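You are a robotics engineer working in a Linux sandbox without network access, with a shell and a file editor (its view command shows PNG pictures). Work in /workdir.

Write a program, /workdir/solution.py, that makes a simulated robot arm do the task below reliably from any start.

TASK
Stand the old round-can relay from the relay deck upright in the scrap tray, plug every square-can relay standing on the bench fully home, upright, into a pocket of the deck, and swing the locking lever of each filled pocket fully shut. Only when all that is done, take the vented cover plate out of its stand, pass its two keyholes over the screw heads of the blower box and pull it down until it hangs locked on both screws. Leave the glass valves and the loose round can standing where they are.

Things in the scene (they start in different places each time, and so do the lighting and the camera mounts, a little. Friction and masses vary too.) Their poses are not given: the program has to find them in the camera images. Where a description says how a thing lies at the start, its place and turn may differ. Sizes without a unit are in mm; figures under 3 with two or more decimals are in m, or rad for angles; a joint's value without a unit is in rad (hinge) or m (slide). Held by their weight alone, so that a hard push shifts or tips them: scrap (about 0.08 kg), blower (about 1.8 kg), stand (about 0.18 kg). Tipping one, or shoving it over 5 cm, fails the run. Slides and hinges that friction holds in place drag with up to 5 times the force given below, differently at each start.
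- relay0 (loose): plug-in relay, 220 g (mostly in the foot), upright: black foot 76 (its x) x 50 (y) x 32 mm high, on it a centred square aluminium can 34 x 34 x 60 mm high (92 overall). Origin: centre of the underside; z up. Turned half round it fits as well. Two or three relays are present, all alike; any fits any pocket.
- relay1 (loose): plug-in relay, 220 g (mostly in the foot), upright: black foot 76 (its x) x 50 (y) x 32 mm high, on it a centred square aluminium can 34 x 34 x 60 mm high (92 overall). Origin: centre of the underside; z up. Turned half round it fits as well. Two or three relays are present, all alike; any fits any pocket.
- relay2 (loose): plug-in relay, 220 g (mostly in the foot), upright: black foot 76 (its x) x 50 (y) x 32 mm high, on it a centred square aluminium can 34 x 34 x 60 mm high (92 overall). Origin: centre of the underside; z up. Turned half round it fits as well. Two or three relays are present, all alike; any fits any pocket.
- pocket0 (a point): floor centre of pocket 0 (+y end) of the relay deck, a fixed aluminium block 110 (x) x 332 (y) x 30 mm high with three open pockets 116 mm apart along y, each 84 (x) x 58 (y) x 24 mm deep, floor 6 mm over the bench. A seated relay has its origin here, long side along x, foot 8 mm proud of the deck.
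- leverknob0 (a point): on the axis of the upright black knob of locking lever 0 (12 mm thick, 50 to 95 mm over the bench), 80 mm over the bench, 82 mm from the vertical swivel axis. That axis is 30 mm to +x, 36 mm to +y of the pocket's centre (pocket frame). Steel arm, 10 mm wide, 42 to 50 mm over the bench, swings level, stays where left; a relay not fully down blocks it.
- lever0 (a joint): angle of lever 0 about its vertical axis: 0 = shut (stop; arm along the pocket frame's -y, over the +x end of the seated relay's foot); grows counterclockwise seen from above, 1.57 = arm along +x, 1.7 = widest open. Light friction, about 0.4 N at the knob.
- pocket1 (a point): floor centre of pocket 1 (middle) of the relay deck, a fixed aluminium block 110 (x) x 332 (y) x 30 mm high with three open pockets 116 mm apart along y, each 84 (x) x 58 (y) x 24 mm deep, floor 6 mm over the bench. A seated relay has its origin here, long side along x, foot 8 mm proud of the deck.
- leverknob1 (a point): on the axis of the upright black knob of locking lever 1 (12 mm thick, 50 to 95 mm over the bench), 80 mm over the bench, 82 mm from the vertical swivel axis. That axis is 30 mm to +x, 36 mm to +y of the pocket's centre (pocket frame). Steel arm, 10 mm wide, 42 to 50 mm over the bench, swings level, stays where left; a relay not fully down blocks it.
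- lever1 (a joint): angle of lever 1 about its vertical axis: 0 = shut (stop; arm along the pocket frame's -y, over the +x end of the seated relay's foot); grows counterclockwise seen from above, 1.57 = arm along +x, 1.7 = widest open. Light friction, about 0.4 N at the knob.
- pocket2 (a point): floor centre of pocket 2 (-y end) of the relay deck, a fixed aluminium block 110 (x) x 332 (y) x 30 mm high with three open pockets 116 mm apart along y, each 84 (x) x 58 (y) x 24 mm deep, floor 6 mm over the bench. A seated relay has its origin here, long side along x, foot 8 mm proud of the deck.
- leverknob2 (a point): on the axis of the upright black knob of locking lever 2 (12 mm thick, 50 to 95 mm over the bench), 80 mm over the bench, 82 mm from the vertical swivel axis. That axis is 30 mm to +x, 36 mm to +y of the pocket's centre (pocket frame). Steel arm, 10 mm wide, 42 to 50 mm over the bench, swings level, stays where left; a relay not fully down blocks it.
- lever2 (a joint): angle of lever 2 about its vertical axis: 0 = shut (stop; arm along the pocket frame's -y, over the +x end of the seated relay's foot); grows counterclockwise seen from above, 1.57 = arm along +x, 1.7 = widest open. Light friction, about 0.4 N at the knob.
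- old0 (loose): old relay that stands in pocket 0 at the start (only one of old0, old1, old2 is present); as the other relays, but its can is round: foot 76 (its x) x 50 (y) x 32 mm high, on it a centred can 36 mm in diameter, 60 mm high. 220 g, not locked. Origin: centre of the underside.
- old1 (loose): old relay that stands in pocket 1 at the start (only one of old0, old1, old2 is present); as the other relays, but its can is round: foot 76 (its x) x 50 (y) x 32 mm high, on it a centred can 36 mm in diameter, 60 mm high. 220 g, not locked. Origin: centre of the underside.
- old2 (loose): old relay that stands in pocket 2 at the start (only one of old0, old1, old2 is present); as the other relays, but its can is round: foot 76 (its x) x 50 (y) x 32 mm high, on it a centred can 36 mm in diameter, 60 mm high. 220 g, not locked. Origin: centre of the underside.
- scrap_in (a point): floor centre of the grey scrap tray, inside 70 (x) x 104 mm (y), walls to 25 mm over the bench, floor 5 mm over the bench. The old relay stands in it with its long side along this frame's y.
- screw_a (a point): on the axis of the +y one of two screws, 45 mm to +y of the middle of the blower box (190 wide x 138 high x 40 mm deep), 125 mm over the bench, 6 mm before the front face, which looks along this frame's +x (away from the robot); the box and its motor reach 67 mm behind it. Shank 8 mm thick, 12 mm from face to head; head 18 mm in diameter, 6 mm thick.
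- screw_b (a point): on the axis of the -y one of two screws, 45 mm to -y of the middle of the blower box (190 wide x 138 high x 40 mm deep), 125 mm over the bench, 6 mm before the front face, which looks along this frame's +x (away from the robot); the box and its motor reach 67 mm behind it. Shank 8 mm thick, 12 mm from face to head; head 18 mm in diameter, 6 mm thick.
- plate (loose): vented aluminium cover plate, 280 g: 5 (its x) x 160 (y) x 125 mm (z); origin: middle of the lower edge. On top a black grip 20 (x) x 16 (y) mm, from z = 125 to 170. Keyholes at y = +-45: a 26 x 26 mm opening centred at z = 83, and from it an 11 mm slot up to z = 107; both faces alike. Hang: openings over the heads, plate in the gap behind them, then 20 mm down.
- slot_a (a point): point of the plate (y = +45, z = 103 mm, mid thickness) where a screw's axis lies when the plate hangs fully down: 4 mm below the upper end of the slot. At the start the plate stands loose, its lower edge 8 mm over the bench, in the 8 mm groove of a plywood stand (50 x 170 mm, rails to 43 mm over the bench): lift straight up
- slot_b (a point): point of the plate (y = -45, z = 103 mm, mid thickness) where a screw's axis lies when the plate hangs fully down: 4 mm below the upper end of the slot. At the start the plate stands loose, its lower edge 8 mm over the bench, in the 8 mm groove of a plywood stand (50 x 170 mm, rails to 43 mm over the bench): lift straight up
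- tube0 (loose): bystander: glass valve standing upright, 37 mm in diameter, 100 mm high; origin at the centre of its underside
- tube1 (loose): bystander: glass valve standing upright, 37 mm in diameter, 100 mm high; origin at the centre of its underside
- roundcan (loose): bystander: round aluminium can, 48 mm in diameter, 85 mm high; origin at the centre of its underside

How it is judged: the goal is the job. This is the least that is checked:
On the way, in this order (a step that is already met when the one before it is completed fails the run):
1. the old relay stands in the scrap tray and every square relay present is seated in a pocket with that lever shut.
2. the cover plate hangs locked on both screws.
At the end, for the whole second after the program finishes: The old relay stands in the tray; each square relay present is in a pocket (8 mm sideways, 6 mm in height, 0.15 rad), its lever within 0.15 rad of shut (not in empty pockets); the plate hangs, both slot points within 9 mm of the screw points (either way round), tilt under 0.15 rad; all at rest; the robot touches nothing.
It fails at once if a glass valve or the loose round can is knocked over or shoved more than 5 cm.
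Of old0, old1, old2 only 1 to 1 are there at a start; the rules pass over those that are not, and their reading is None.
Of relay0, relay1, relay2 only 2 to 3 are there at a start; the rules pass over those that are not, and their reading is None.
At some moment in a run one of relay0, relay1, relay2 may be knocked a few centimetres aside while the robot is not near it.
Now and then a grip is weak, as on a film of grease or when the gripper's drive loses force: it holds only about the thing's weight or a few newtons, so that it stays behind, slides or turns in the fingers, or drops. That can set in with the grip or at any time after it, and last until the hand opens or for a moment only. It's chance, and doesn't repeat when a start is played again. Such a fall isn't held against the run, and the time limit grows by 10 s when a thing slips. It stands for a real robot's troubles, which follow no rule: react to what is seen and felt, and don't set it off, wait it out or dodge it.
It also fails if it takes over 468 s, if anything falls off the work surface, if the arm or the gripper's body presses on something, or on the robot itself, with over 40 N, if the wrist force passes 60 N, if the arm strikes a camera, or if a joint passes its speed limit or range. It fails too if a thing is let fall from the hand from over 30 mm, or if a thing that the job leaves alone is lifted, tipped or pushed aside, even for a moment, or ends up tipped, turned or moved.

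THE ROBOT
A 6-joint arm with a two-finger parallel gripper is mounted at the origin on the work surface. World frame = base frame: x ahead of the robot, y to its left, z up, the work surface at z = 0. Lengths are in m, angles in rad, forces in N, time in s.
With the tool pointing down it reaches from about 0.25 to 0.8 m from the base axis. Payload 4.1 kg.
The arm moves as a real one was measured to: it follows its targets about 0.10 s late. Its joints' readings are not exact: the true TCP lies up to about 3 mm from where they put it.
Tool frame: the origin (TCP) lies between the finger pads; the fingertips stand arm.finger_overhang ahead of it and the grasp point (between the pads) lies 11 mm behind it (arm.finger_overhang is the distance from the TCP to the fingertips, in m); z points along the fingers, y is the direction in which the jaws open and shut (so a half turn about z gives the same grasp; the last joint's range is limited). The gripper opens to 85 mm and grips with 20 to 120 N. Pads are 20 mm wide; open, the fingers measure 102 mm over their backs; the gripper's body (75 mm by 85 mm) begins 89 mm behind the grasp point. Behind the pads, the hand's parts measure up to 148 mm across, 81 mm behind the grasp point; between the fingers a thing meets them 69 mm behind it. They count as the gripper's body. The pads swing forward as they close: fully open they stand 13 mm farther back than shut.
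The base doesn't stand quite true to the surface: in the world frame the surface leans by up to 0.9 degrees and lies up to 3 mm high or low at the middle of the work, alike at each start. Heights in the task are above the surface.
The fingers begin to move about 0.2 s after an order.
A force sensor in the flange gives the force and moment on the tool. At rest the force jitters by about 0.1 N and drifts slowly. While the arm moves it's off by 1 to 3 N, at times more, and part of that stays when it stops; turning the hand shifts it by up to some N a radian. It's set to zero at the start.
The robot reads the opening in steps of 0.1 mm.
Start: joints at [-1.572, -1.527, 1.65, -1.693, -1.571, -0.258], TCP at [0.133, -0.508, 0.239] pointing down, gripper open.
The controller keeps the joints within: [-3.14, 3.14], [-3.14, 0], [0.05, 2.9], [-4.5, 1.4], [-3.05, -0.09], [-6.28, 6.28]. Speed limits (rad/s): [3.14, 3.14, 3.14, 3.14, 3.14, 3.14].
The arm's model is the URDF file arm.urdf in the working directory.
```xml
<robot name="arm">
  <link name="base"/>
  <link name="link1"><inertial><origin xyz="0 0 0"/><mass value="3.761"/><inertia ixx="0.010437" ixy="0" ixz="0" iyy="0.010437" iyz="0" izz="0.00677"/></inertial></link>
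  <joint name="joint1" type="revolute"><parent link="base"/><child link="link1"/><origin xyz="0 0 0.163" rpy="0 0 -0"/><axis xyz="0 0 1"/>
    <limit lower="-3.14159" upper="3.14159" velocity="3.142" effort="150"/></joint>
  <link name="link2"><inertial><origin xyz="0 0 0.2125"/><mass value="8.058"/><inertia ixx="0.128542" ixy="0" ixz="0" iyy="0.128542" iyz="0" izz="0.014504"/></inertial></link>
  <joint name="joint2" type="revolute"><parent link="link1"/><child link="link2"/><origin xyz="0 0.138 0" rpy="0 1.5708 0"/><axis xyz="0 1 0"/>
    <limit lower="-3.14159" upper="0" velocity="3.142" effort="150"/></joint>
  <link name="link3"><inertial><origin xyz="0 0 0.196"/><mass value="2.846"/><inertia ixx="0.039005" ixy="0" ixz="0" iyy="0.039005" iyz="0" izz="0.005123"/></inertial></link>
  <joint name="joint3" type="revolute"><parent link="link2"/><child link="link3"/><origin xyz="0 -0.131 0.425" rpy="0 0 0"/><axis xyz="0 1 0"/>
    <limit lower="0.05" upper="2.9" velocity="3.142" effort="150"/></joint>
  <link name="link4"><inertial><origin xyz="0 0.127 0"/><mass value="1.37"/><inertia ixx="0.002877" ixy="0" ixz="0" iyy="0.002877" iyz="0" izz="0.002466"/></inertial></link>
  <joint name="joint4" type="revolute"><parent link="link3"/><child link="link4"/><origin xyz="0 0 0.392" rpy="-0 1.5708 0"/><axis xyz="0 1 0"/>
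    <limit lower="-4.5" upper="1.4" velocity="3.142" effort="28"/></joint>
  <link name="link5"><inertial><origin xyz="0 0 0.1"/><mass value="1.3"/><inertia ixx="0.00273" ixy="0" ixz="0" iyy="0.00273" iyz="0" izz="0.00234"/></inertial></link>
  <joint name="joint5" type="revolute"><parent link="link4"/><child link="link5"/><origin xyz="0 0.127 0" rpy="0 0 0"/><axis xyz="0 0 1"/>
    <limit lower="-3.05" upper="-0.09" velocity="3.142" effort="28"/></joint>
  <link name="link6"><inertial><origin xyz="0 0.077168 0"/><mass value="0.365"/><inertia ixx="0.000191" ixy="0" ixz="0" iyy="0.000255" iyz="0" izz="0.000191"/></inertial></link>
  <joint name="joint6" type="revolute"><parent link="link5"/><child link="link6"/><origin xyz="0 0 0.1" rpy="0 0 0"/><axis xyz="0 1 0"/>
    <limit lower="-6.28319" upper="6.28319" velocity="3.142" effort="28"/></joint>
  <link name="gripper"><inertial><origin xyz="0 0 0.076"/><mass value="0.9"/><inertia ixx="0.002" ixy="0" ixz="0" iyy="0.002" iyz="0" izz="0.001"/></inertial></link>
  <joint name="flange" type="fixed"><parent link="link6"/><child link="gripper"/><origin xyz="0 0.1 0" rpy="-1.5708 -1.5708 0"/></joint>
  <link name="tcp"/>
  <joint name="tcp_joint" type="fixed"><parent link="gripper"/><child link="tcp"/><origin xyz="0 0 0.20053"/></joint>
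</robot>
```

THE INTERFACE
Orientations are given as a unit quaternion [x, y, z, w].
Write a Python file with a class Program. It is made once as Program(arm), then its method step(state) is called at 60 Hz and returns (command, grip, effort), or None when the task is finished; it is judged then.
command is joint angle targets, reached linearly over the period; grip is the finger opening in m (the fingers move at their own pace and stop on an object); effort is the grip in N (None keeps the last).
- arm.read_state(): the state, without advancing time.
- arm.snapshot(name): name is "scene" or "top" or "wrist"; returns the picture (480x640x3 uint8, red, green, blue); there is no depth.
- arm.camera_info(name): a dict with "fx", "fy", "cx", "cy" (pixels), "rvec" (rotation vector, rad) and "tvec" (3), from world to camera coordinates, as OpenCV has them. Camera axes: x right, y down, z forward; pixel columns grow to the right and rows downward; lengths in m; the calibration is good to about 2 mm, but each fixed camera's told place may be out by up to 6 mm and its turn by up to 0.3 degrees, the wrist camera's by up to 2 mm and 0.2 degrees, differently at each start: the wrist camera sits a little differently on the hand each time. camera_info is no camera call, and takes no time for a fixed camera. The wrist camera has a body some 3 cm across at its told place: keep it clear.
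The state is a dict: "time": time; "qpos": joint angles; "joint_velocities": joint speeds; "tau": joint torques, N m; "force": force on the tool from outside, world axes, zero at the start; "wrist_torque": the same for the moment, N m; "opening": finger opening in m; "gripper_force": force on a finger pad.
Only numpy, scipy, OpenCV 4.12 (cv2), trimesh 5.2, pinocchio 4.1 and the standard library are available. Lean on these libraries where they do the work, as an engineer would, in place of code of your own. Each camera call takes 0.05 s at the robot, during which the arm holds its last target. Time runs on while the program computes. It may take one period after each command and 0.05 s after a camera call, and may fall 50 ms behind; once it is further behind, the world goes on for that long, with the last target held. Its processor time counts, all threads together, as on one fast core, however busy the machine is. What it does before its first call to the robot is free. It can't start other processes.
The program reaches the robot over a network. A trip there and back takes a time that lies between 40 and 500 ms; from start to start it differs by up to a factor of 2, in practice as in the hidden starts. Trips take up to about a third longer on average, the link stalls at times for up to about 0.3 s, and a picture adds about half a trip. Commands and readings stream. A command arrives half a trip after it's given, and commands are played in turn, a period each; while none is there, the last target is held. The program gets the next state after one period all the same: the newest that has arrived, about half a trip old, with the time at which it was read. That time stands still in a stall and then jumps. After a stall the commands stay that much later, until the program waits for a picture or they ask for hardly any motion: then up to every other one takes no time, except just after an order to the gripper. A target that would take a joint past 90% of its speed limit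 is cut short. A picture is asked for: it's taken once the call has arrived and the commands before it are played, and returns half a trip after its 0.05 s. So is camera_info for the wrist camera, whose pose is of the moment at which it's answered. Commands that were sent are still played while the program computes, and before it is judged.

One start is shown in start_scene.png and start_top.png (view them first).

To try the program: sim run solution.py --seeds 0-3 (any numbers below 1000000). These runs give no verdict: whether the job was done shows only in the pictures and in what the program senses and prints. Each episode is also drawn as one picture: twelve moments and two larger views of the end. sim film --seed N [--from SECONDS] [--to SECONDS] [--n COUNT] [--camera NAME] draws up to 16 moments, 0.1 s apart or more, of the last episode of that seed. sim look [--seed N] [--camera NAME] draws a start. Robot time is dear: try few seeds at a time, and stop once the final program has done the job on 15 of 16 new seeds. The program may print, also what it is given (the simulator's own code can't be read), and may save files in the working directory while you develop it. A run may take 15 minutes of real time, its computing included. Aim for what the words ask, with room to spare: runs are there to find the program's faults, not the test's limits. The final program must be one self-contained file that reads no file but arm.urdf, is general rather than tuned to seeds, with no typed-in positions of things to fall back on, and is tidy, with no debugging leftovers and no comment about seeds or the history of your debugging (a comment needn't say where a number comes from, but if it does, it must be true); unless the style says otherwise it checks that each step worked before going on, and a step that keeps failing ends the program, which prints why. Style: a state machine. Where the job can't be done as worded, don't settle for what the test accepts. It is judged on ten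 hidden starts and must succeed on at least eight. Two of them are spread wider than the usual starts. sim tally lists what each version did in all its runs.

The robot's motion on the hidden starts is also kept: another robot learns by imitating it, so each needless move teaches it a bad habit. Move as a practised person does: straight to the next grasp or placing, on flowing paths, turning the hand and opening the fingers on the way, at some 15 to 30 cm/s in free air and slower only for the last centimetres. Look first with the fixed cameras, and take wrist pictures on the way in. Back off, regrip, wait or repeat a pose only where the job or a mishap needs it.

View /workdir/start_scene.png

View /workdir/start_top.png

```bash
cd /workdir; ls -la; cat arm.urdf | head -5; sim --help; sim run --help; sim look --help; sim film --help; nproc; python3 -V
```

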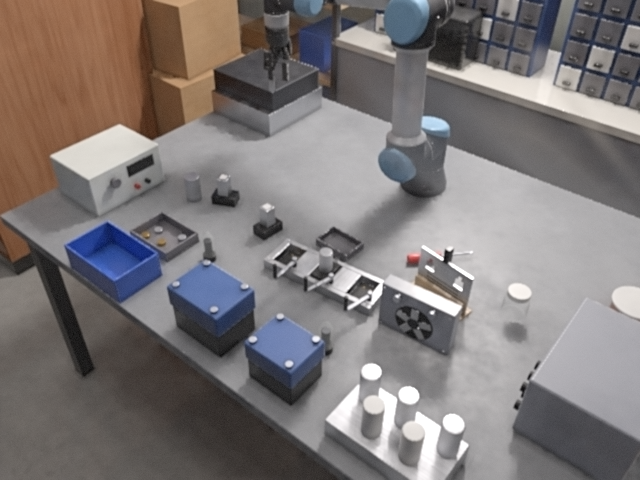

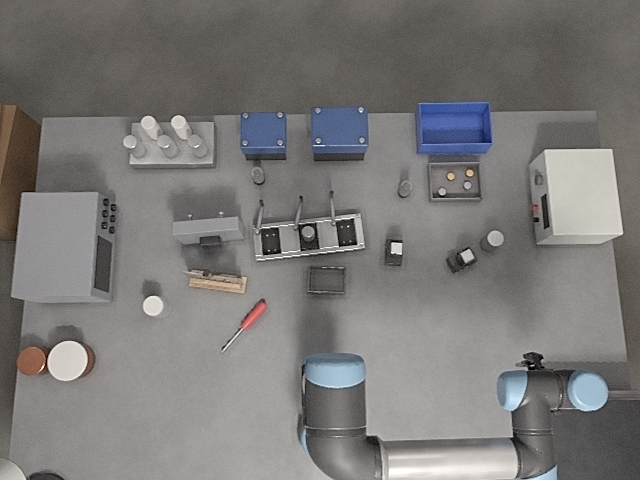

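```text
total 840
drwxr-xr-x  3 agent agent   4096 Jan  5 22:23 .
drwxr-xr-x 23 root  root    4096 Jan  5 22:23 ..
-rw-r--r--  1 agent agent   2854 Jan  1  1970 arm.urdf
drwxr-xr-x  2 agent agent   4096 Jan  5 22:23 pics
-rw-r--r--  1 agent agent 405880 Jan  1  1970 start_scene.png
-rw-r--r--  1 agent agent 431712 Jan  1  1970 start_top.png
<robot name="arm">
  <link name="base"/>
  <link name="link1"><inertial><origin xyz="0 0 0"/><mass value="3.761"/><inertia ixx="0.010437" ixy="0" ixz="0" iyy="0.010437" iyz="0" izz="0.00677"/></inertial></link>
  <joint name="joint1" type="revolute"><parent link="base"/><child link="link1"/><origin xyz="0 0 0.163" rpy="0 0 -0"/><axis xyz="0 0 1"/>
    <limit lower="-3.14159" upper="3.14159" velocity="3.142" effort="150"/></joint>
usage: sim [-h] {run,look,film,tally} ...

positional arguments:
  {run,look,film,tally}

options:
  -h, --help            show this help message and exit
usage: sim run [-h] [--seeds SEEDS] [--film] program

positional arguments:
  program

options:
  -h, --help     show this help message and exit
  --seeds SEEDS
  --film
usage: sim look [-h] [--seed SEED] [--camera CAMERA]

options:
  -h, --help       show this help message and exit
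  --seed SEED
  --camera CAMERA
usage: sim film [-h] [--seed SEED] [--from START] [--to STOP] [--n N]
                [--camera CAMERA]

options:
  -h, --help       show this help message and exit
  --seed SEED
  --from START
  --to STOP
  --n N
  --camera CAMERA
4
Python 3.13.15
```

```bash
cd /workdir; time sim look --seed 1; sim look --seed 1 --camera top;  sim look --seed 1 --camera wrist; ls pics; sim tally; python3 -c "import cv2,scipy,pinocchio,trimesh;print('ok')"; pip list 2>/dev/null
```

```text
picture: /workdir/pics/look_1.png
picture: /workdir/pics/look_2.png
picture: /workdir/pics/look_3.png
look_1.png
look_2.png
look_3.png
no runs yet
ok

real	0m1.734s
user	0m0.027s
sys	0m0.000s
```

```bash
cd /workdir; mkdir -p looks; for s in $(seq 0 23); do for c in top scene; do p=$(sim look --seed $s --camera $c | awk '{print $2}'); mv $p looks/${c}_$s.png; done; done; python3 -c "
import cv2,numpy as np
print(cv2.imread('looks/top_0.png').shape)
for k in range(2):
  im=[cv2.imread(f'looks/top_{s}.png') for s in range(k*9,k*9+9)]
  cv2.imwrite(f'looks/m{k}.png',np.vstack([np.hstack(im[i*3:i*3+3]) for i in range(3)]))
"
```

View /workdir/looks/m0.png

View /workdir/looks/m1.png

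View /workdir/pics/look_3.png

```text
(480, 640, 3)
```

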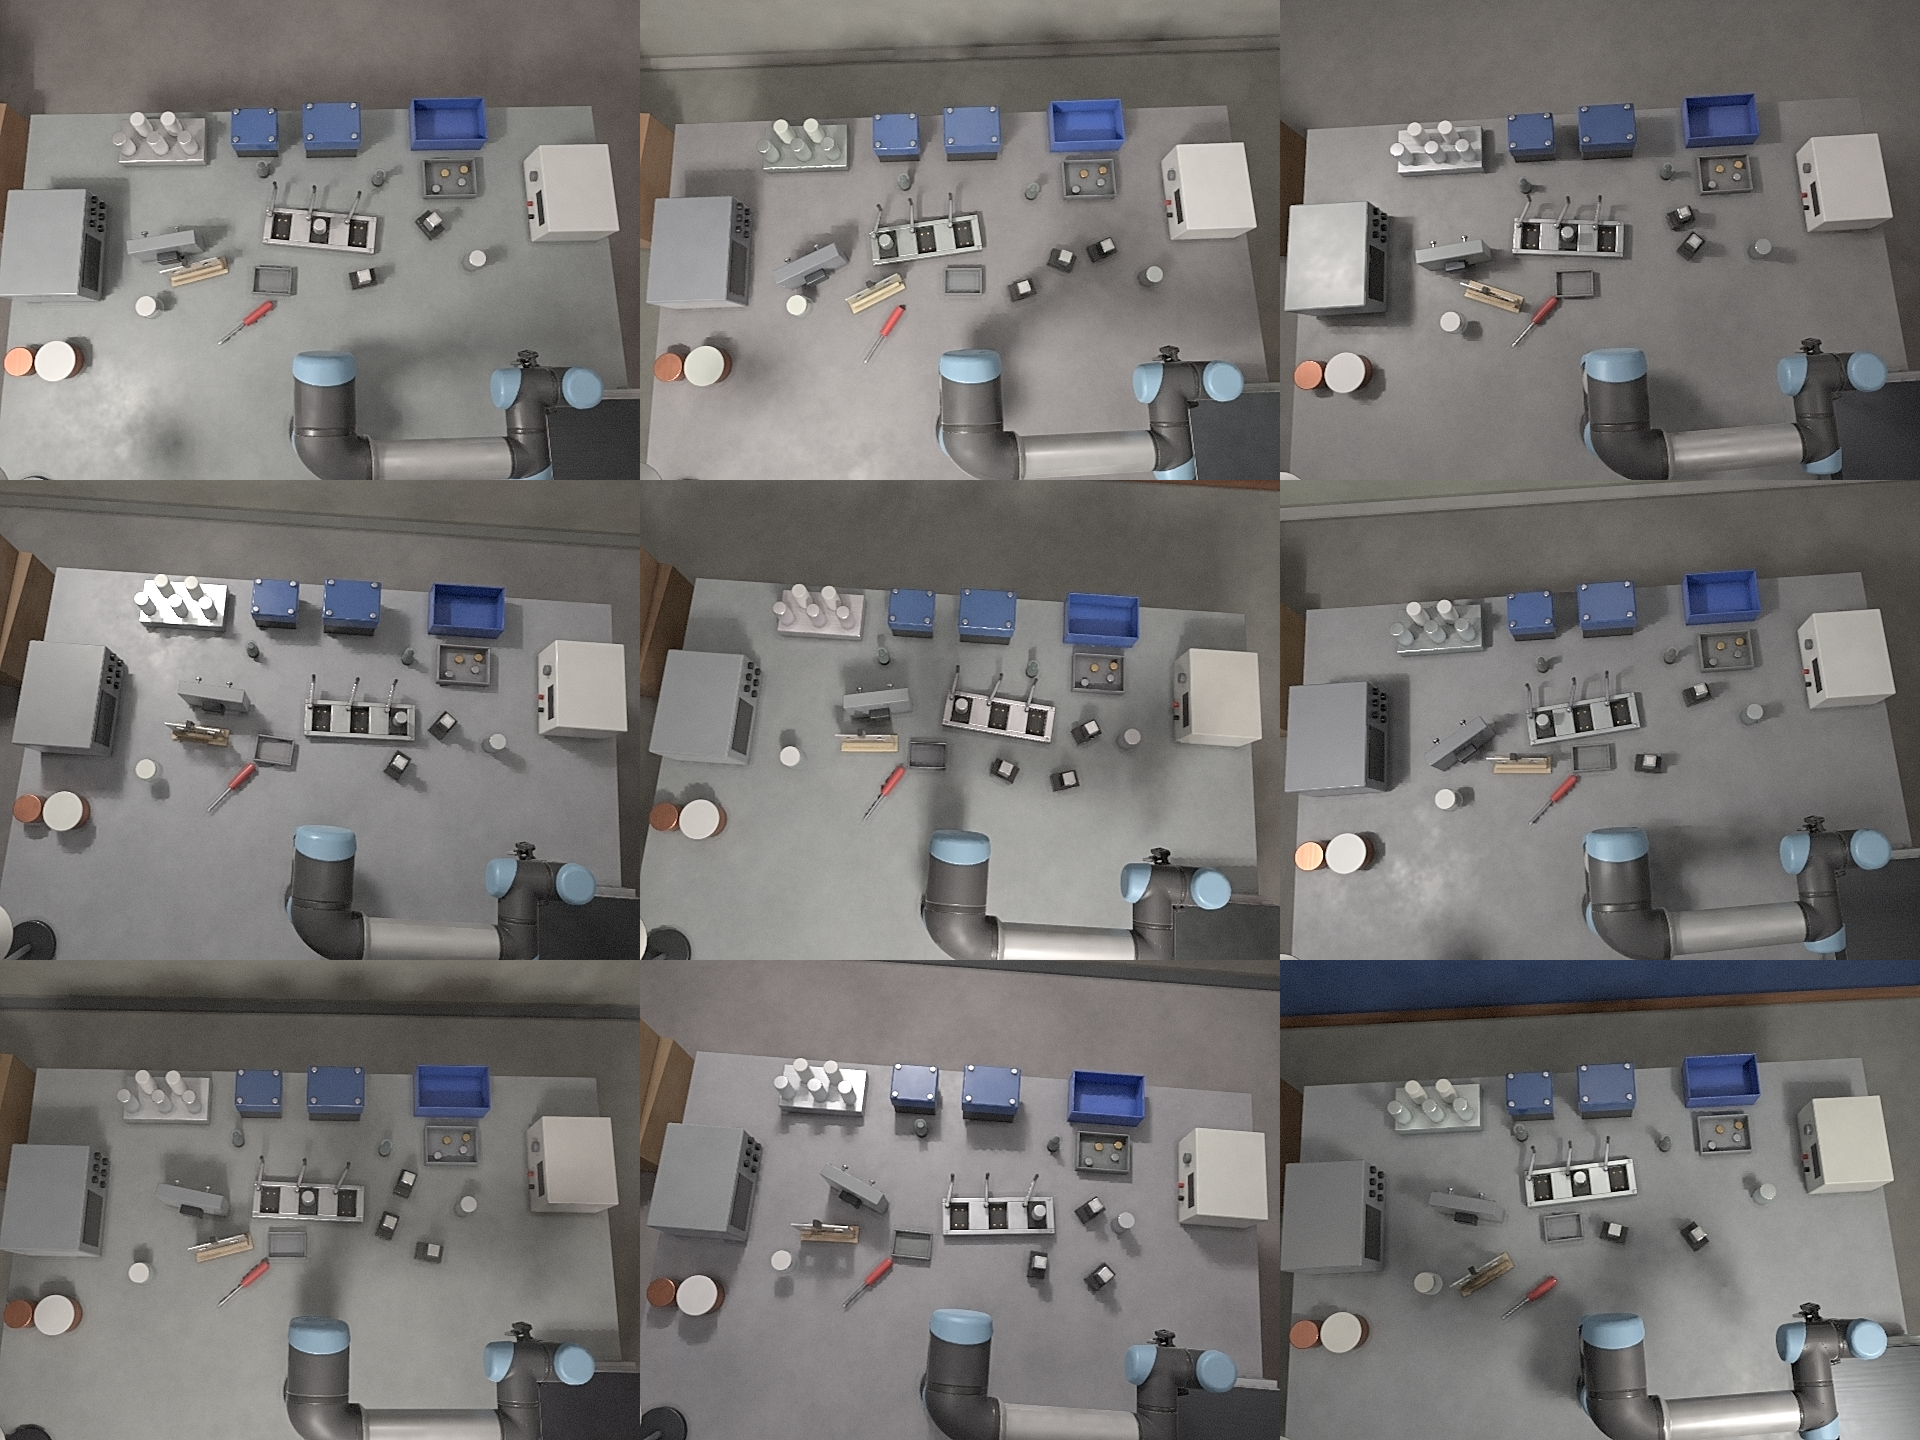

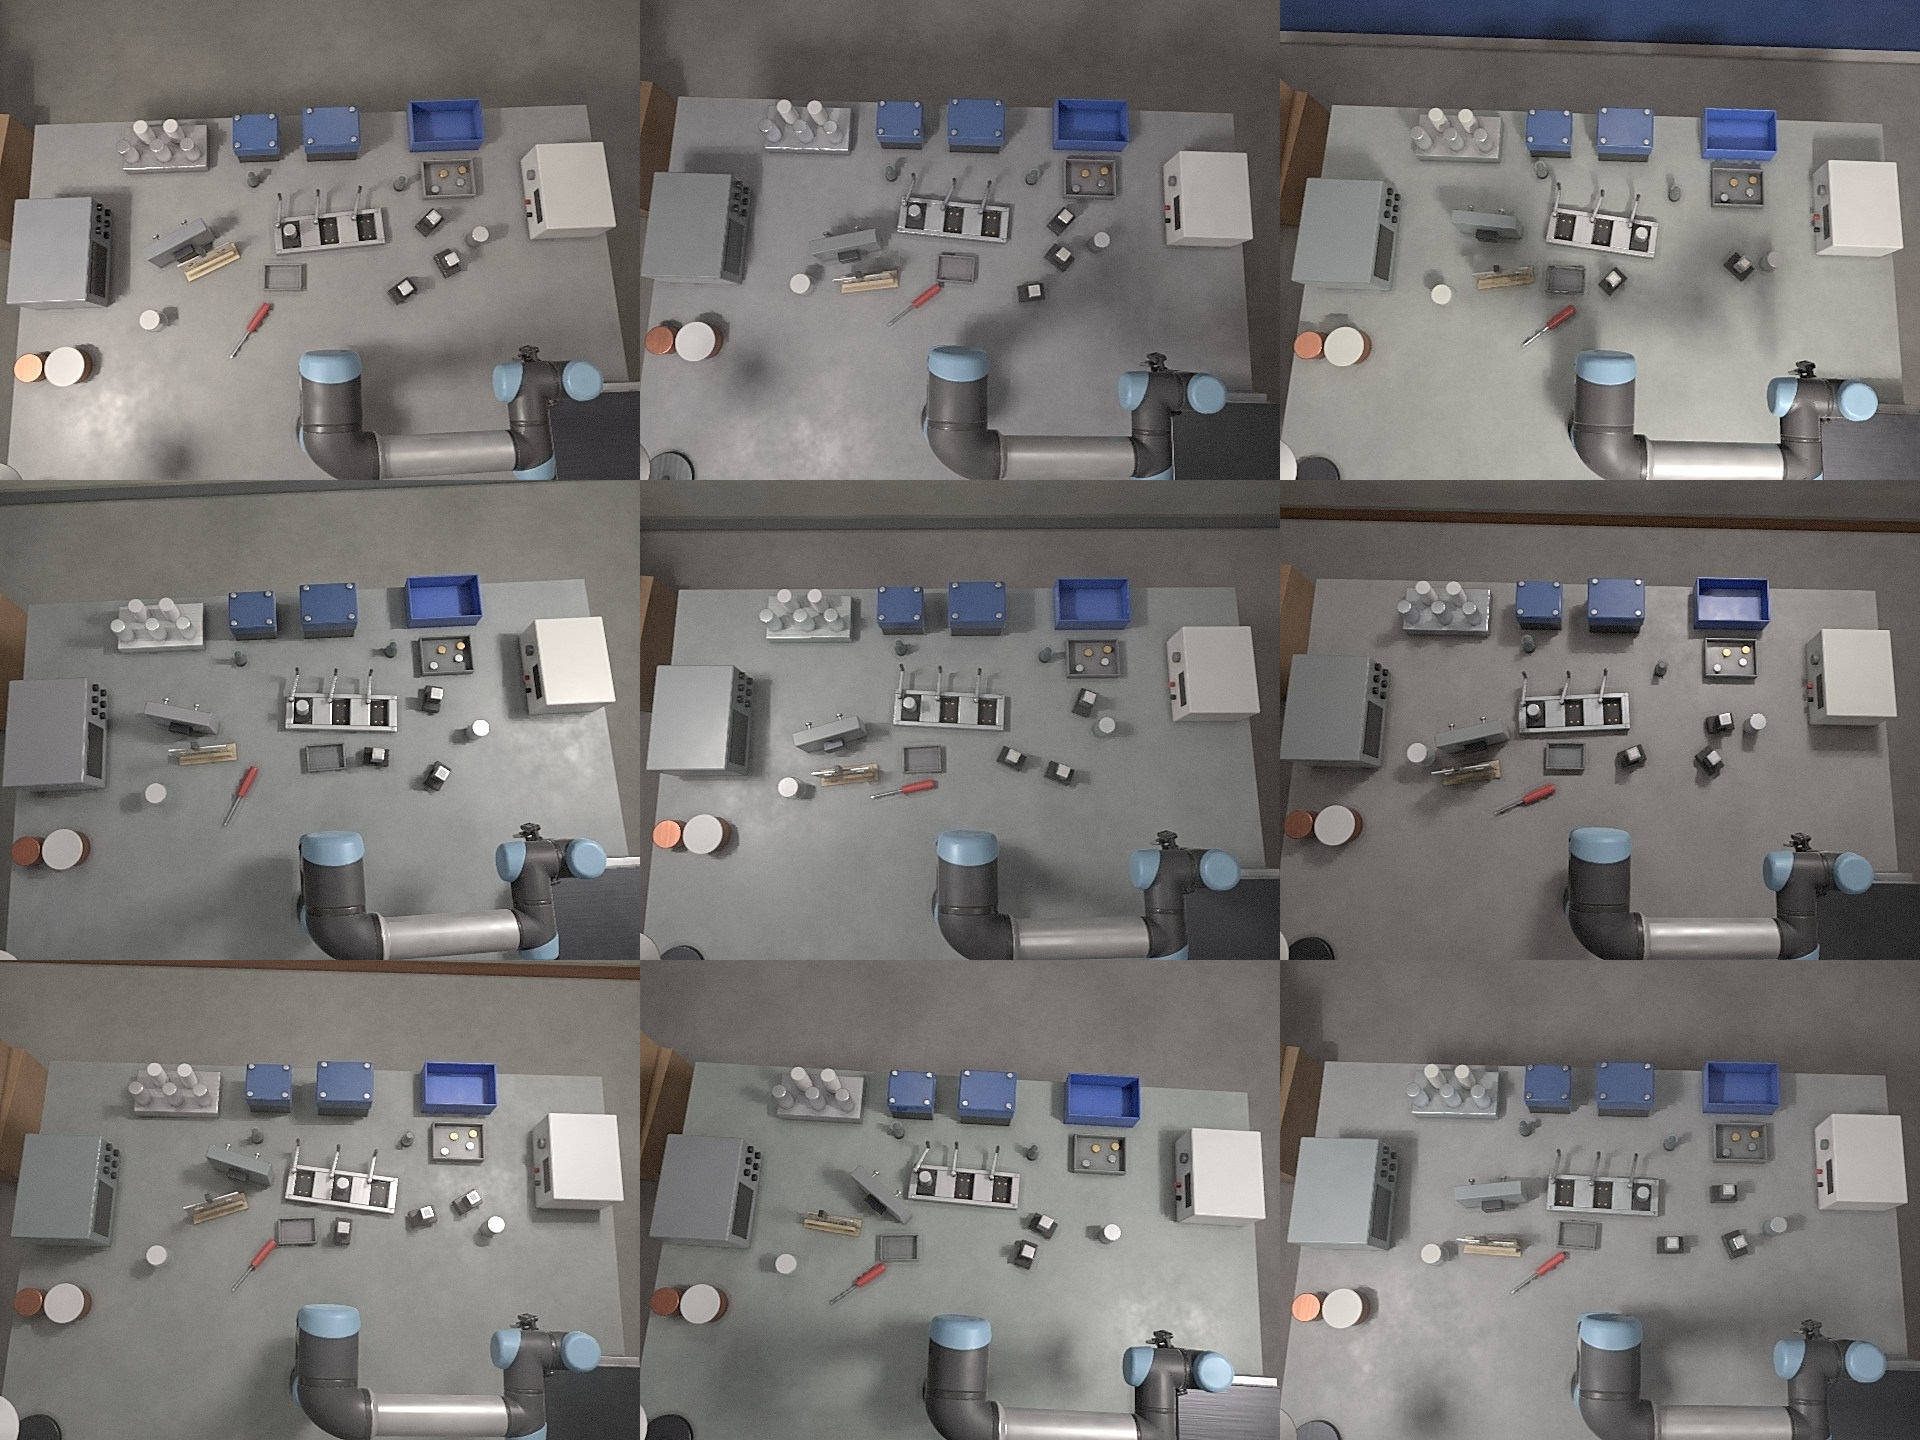

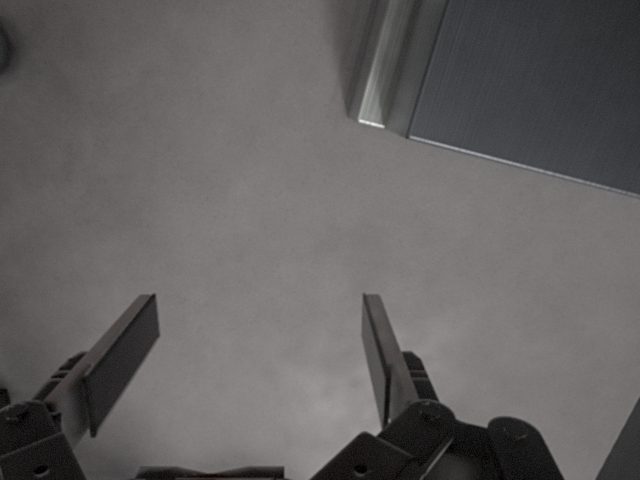

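```bash
cd /workdir; mkdir -p dev data; cat > dev/probe0.py <<'E'
import numpy as np, pickle, time, os, cv2, pinocchio as pin
class Program:
    def __init__(s, arm):
        s.arm=arm; s.n=0
        print([a for a in dir(arm) if not a.startswith('_')], arm.finger_overhang, os.getcwd())
    def step(s, st):
        a=s.arm; d={'state':st}
        print(st)
        for c in ('top','scene','wrist'):
            d[c]=(a.snapshot(c),a.camera_info(c)); print(c,a.read_state()['time'],d[c][1])
        m=pin.buildModelFromUrdf('arm.urdf'); da=m.createData(); pin.framesForwardKinematics(m,da,np.array(st['qpos']))
        T=da.oMf[m.getFrameId('tcp')].homogeneous
        for c in ('top','scene','wrist'):
            i=d[c][1]; C=np.eye(4); C[:3,:3]=cv2.Rodrigues(np.array(i['rvec']))[0]; C[:3,3]=i['tvec']; C=np.linalg.inv(C)
            print(c,C.round(4))
        print(T.round(4), (np.linalg.inv(T)@C).round(4))
        pickle.dump(d,open(f'data/static_{time.time_ns()}.pkl','wb'))
        return None
E
time sim run dev/probe0.py --seeds 0-1; ls data
```

```bash
cd /workdir; python3 -c "
import cv2,numpy as np
im=[cv2.resize(cv2.imread(f'looks/top_{s}.png')[150:330,120:520],None,fx=2.4,fy=2.4,interpolation=cv2.INTER_CUBIC) for s in (0,5,11)]
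im2=[cv2.resize(cv2.imread(f'looks/scene_{s}.png')[180:360,150:550],None,fx=2.4,fy=2.4,interpolation=cv2.INTER_CUBIC) for s in (0,5,11)]
cv2.imwrite('looks/z.png',np.hstack([np.vstack(im),np.vstack(im2)]))
"
```

View /workdir/looks/z.png

```text
seed 0: ran (2.98 s)
  peaks (forces smoothed over 0.04 s; joint_speed as a share of its limit): {'wrist_N': 0.05, 'joint_speed': 0.0}
  printed:
    ['Unreachable', 'camera_info', 'finger_overhang', 'read_state', 'snapshot'] 0.008 /workdir
    {'time': 0.0, 'qpos': array([-1.572108, -1.527108,  1.649616, -1.6932  , -1.5708  , -0.25812 ]), 'joint_velocities': array([ 0.00056231, -0.00026976, -0.00120497, -0.00092721, -0.00096568,
           -0.00037466]), 'tau': array([ 3.16354127e-01, -2.51774829e+01, -2.29106932e+01, -2.50037142e+00,
            1.07796314e-02,  3.94847062e-03]), 'force': array([0., 0., 0.]), 'wrist_torque': array([-4.09593247e-05, -5.76310784e-04,  3.48616387e-04]), 'gripper_force': 0.0, 'opening': 0.08536}
    top 0.325 {'fx': 566.8164029216721, 'fy': 566.8164029216721, 'cx': 320.08996053869424, 'cy': 234.67749530321717, 'rvec': array([ 2.09253921, -2.13164651,  0.239796  ]), 'tvec': array([-0.00977366,  0.5538572 ,  1.60375813])}
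    scene 0.8167 {'fx': 606.8877832435772, 'fy': 606.8877832435772, 'cx': 318.33342460004053, 'cy': 238.17790584871267, 'rvec': array([ 1.07453002,  2.32447711, -1.08383466]), 'tvec': array([ 0.34262789, -0.18969985,  1.99362367])}
    wrist 1.55 {'fx': 455.1743581106878, 'fy': 455.1743581106878, 'cx': 310.03797843385036, 'cy': 236.78320428498253, 'rvec': array([-0.39362456,  3.05012445,  0.43099096]), 'tvec': array([-0.01912624,  0.46826099,  0.57132058])}
    top [[-1.9400e-02 -9.7670e-01  2.1390e-01  1.9770e-01]
     [-9.9980e-01  1.7200e-02 -1.2400e-02  6.0000e-04]
     [ 8.5000e-03 -2.1410e-01 -9.7680e-01  1.6852e+00]
     [ 0.0000e+00  0.0000e+00  0.0000e+00  1.0000e+00]]
    scene [[-0.6466  0.4876 -0.5867  1.4836]
     [ 0.7628  0.4169 -0.4942  0.803 ]
     [ 0.0036 -0.7671 -0.6415  1.1322]
     [ 0.      0.      0.      1.    ]]
    wrist [[-9.672e-01 -2.439e-01 -7.060e-02  1.361e-01]
     [-2.539e-01  9.294e-01  2.680e-01 -5.931e-01]
     [ 3.000e-04  2.771e-01 -9.608e-01  4.192e-01]
     [ 0.000e+00  0.000e+00  0.000e+00  1.000e+00]]
    [[ 2.540e-01 -9.672e-01 -0.000e+00  1.333e-01]
     [-9.672e-01 -2.540e-01  1.000e-04 -5.078e-01]
     [-1.000e-04 -0.000e+00 -1.000e+00  2.391e-01]
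     [ 0.000e+00  0.000e+00  0.000e+00  1.000e+00]] [[-1.000e-04 -9.609e-01 -2.770e-01  8.320e-02]
     [ 1.000e+00 -2.000e-04  3.000e-04  1.900e-02]
     [-3.000e-04 -2.770e-01  9.609e-01 -1.801e-01]
     [ 0.000e+00  0.000e+00  0.000e+00  1.000e+00]]
seed 1: ran (3.83 s)
  peaks (forces smoothed over 0.04 s; joint_speed as a share of its limit): {'wrist_N': 0.05, 'joint_speed': 0.0}
  printed:
    ['Unreachable', 'camera_info', 'finger_overhang', 'read_state', 'snapshot'] 0.008 /workdir
    {'time': 0.0, 'qpos': array([-1.572096, -1.527096,  1.649604, -1.6932  , -1.5708  , -0.258096]), 'joint_velocities': array([-0.0002198 ,  0.00028157, -0.00103816, -0.00050356,  0.00121069,
            0.00061219]), 'tau': array([ 3.18488400e-01, -2.51903889e+01, -2.29058221e+01, -2.49890981e+00,
            2.16554133e-02,  9.17685660e-03]), 'force': array([0., 0., 0.]), 'wrist_torque': array([0.00667977, 0.00445292, 0.00251701]), 'gripper_force': 0.0, 'opening': 0.08536}
    top 0.4583 {'fx': 566.8164029216721, 'fy': 566.8164029216721, 'cx': 320.08996053869424, 'cy': 234.67749530321717, 'rvec': array([ 2.07123549, -2.14163591,  0.23862509]), 'tvec': array([0.01571352, 0.54938594, 1.62534165])}
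    scene 1.1833 {'fx': 606.8877832435772, 'fy': 606.8877832435772, 'cx': 318.33342460004053, 'cy': 238.17790584871267, 'rvec': array([ 1.09283769,  2.3059132 , -1.0848166 ]), 'tvec': array([ 0.33309298, -0.20395934,  1.96558289])}
    wrist 2.3167 {'fx': 455.1743581106878, 'fy': 455.1743581106878, 'cx': 310.03797843385036, 'cy': 236.78320428498253, 'rvec': array([-0.39362403,  3.05012452,  0.43099087]), 'tvec': array([-0.0191251 ,  0.46826075,  0.57132213])}
    top [[-3.3500e-02 -9.7520e-01  2.1900e-01  1.8030e-01]
     [-9.9940e-01  3.2500e-02 -8.3000e-03  1.1400e-02]
     [ 1.0000e-03 -2.1910e-01 -9.7570e-01  1.7062e+00]
     [ 0.0000e+00  0.0000e+00  0.0000e+00  1.0000e+00]]
    scene [[-0.6325  0.4925 -0.5978  1.4862]
     [ 0.7745  0.4039 -0.4868  0.7812]
     [ 0.0018 -0.7709 -0.6369  1.0941]
     [ 0.      0.      0.      1.    ]]
    wrist [[-9.672e-01 -2.439e-01 -7.060e-02  1.361e-01]
     [-2.539e-01  9.294e-01  2.680e-01 -5.931e-01]
     [ 3.000e-04  2.771e-01 -9.608e-01  4.192e-01]
     [ 0.000e+00  0.000e+00  0.000e+00  1.000e+00]]
    [[ 2.540e-01 -9.672e-01 -0.000e+00  1.333e-01]
     [-9.672e-01 -2.540e-01  1.000e-04 -5.078e-01]
     [-1.000e-04 -0.000e+00 -1.000e+00  2.391e-01]
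     [ 0.000e+00  0.000e+00  0.000e+00  1.000e+00]] [[-1.000e-04 -9.609e-01 -2.770e-01  8.320e-02]
     [ 1.000e+00 -2.000e-04  3.000e-04  1.900e-02]
     [-3.000e-04 -2.770e-01  9.609e-01 -1.801e-01]
     [ 0.000e+00  0.000e+00  0.000e+00  1.000e+00]]
2 run
static_1799188270627954470.pkl
static_1799188270958329257.pkl

real	0m3.195s
user	0m0.024s
sys	0m0.004s
```

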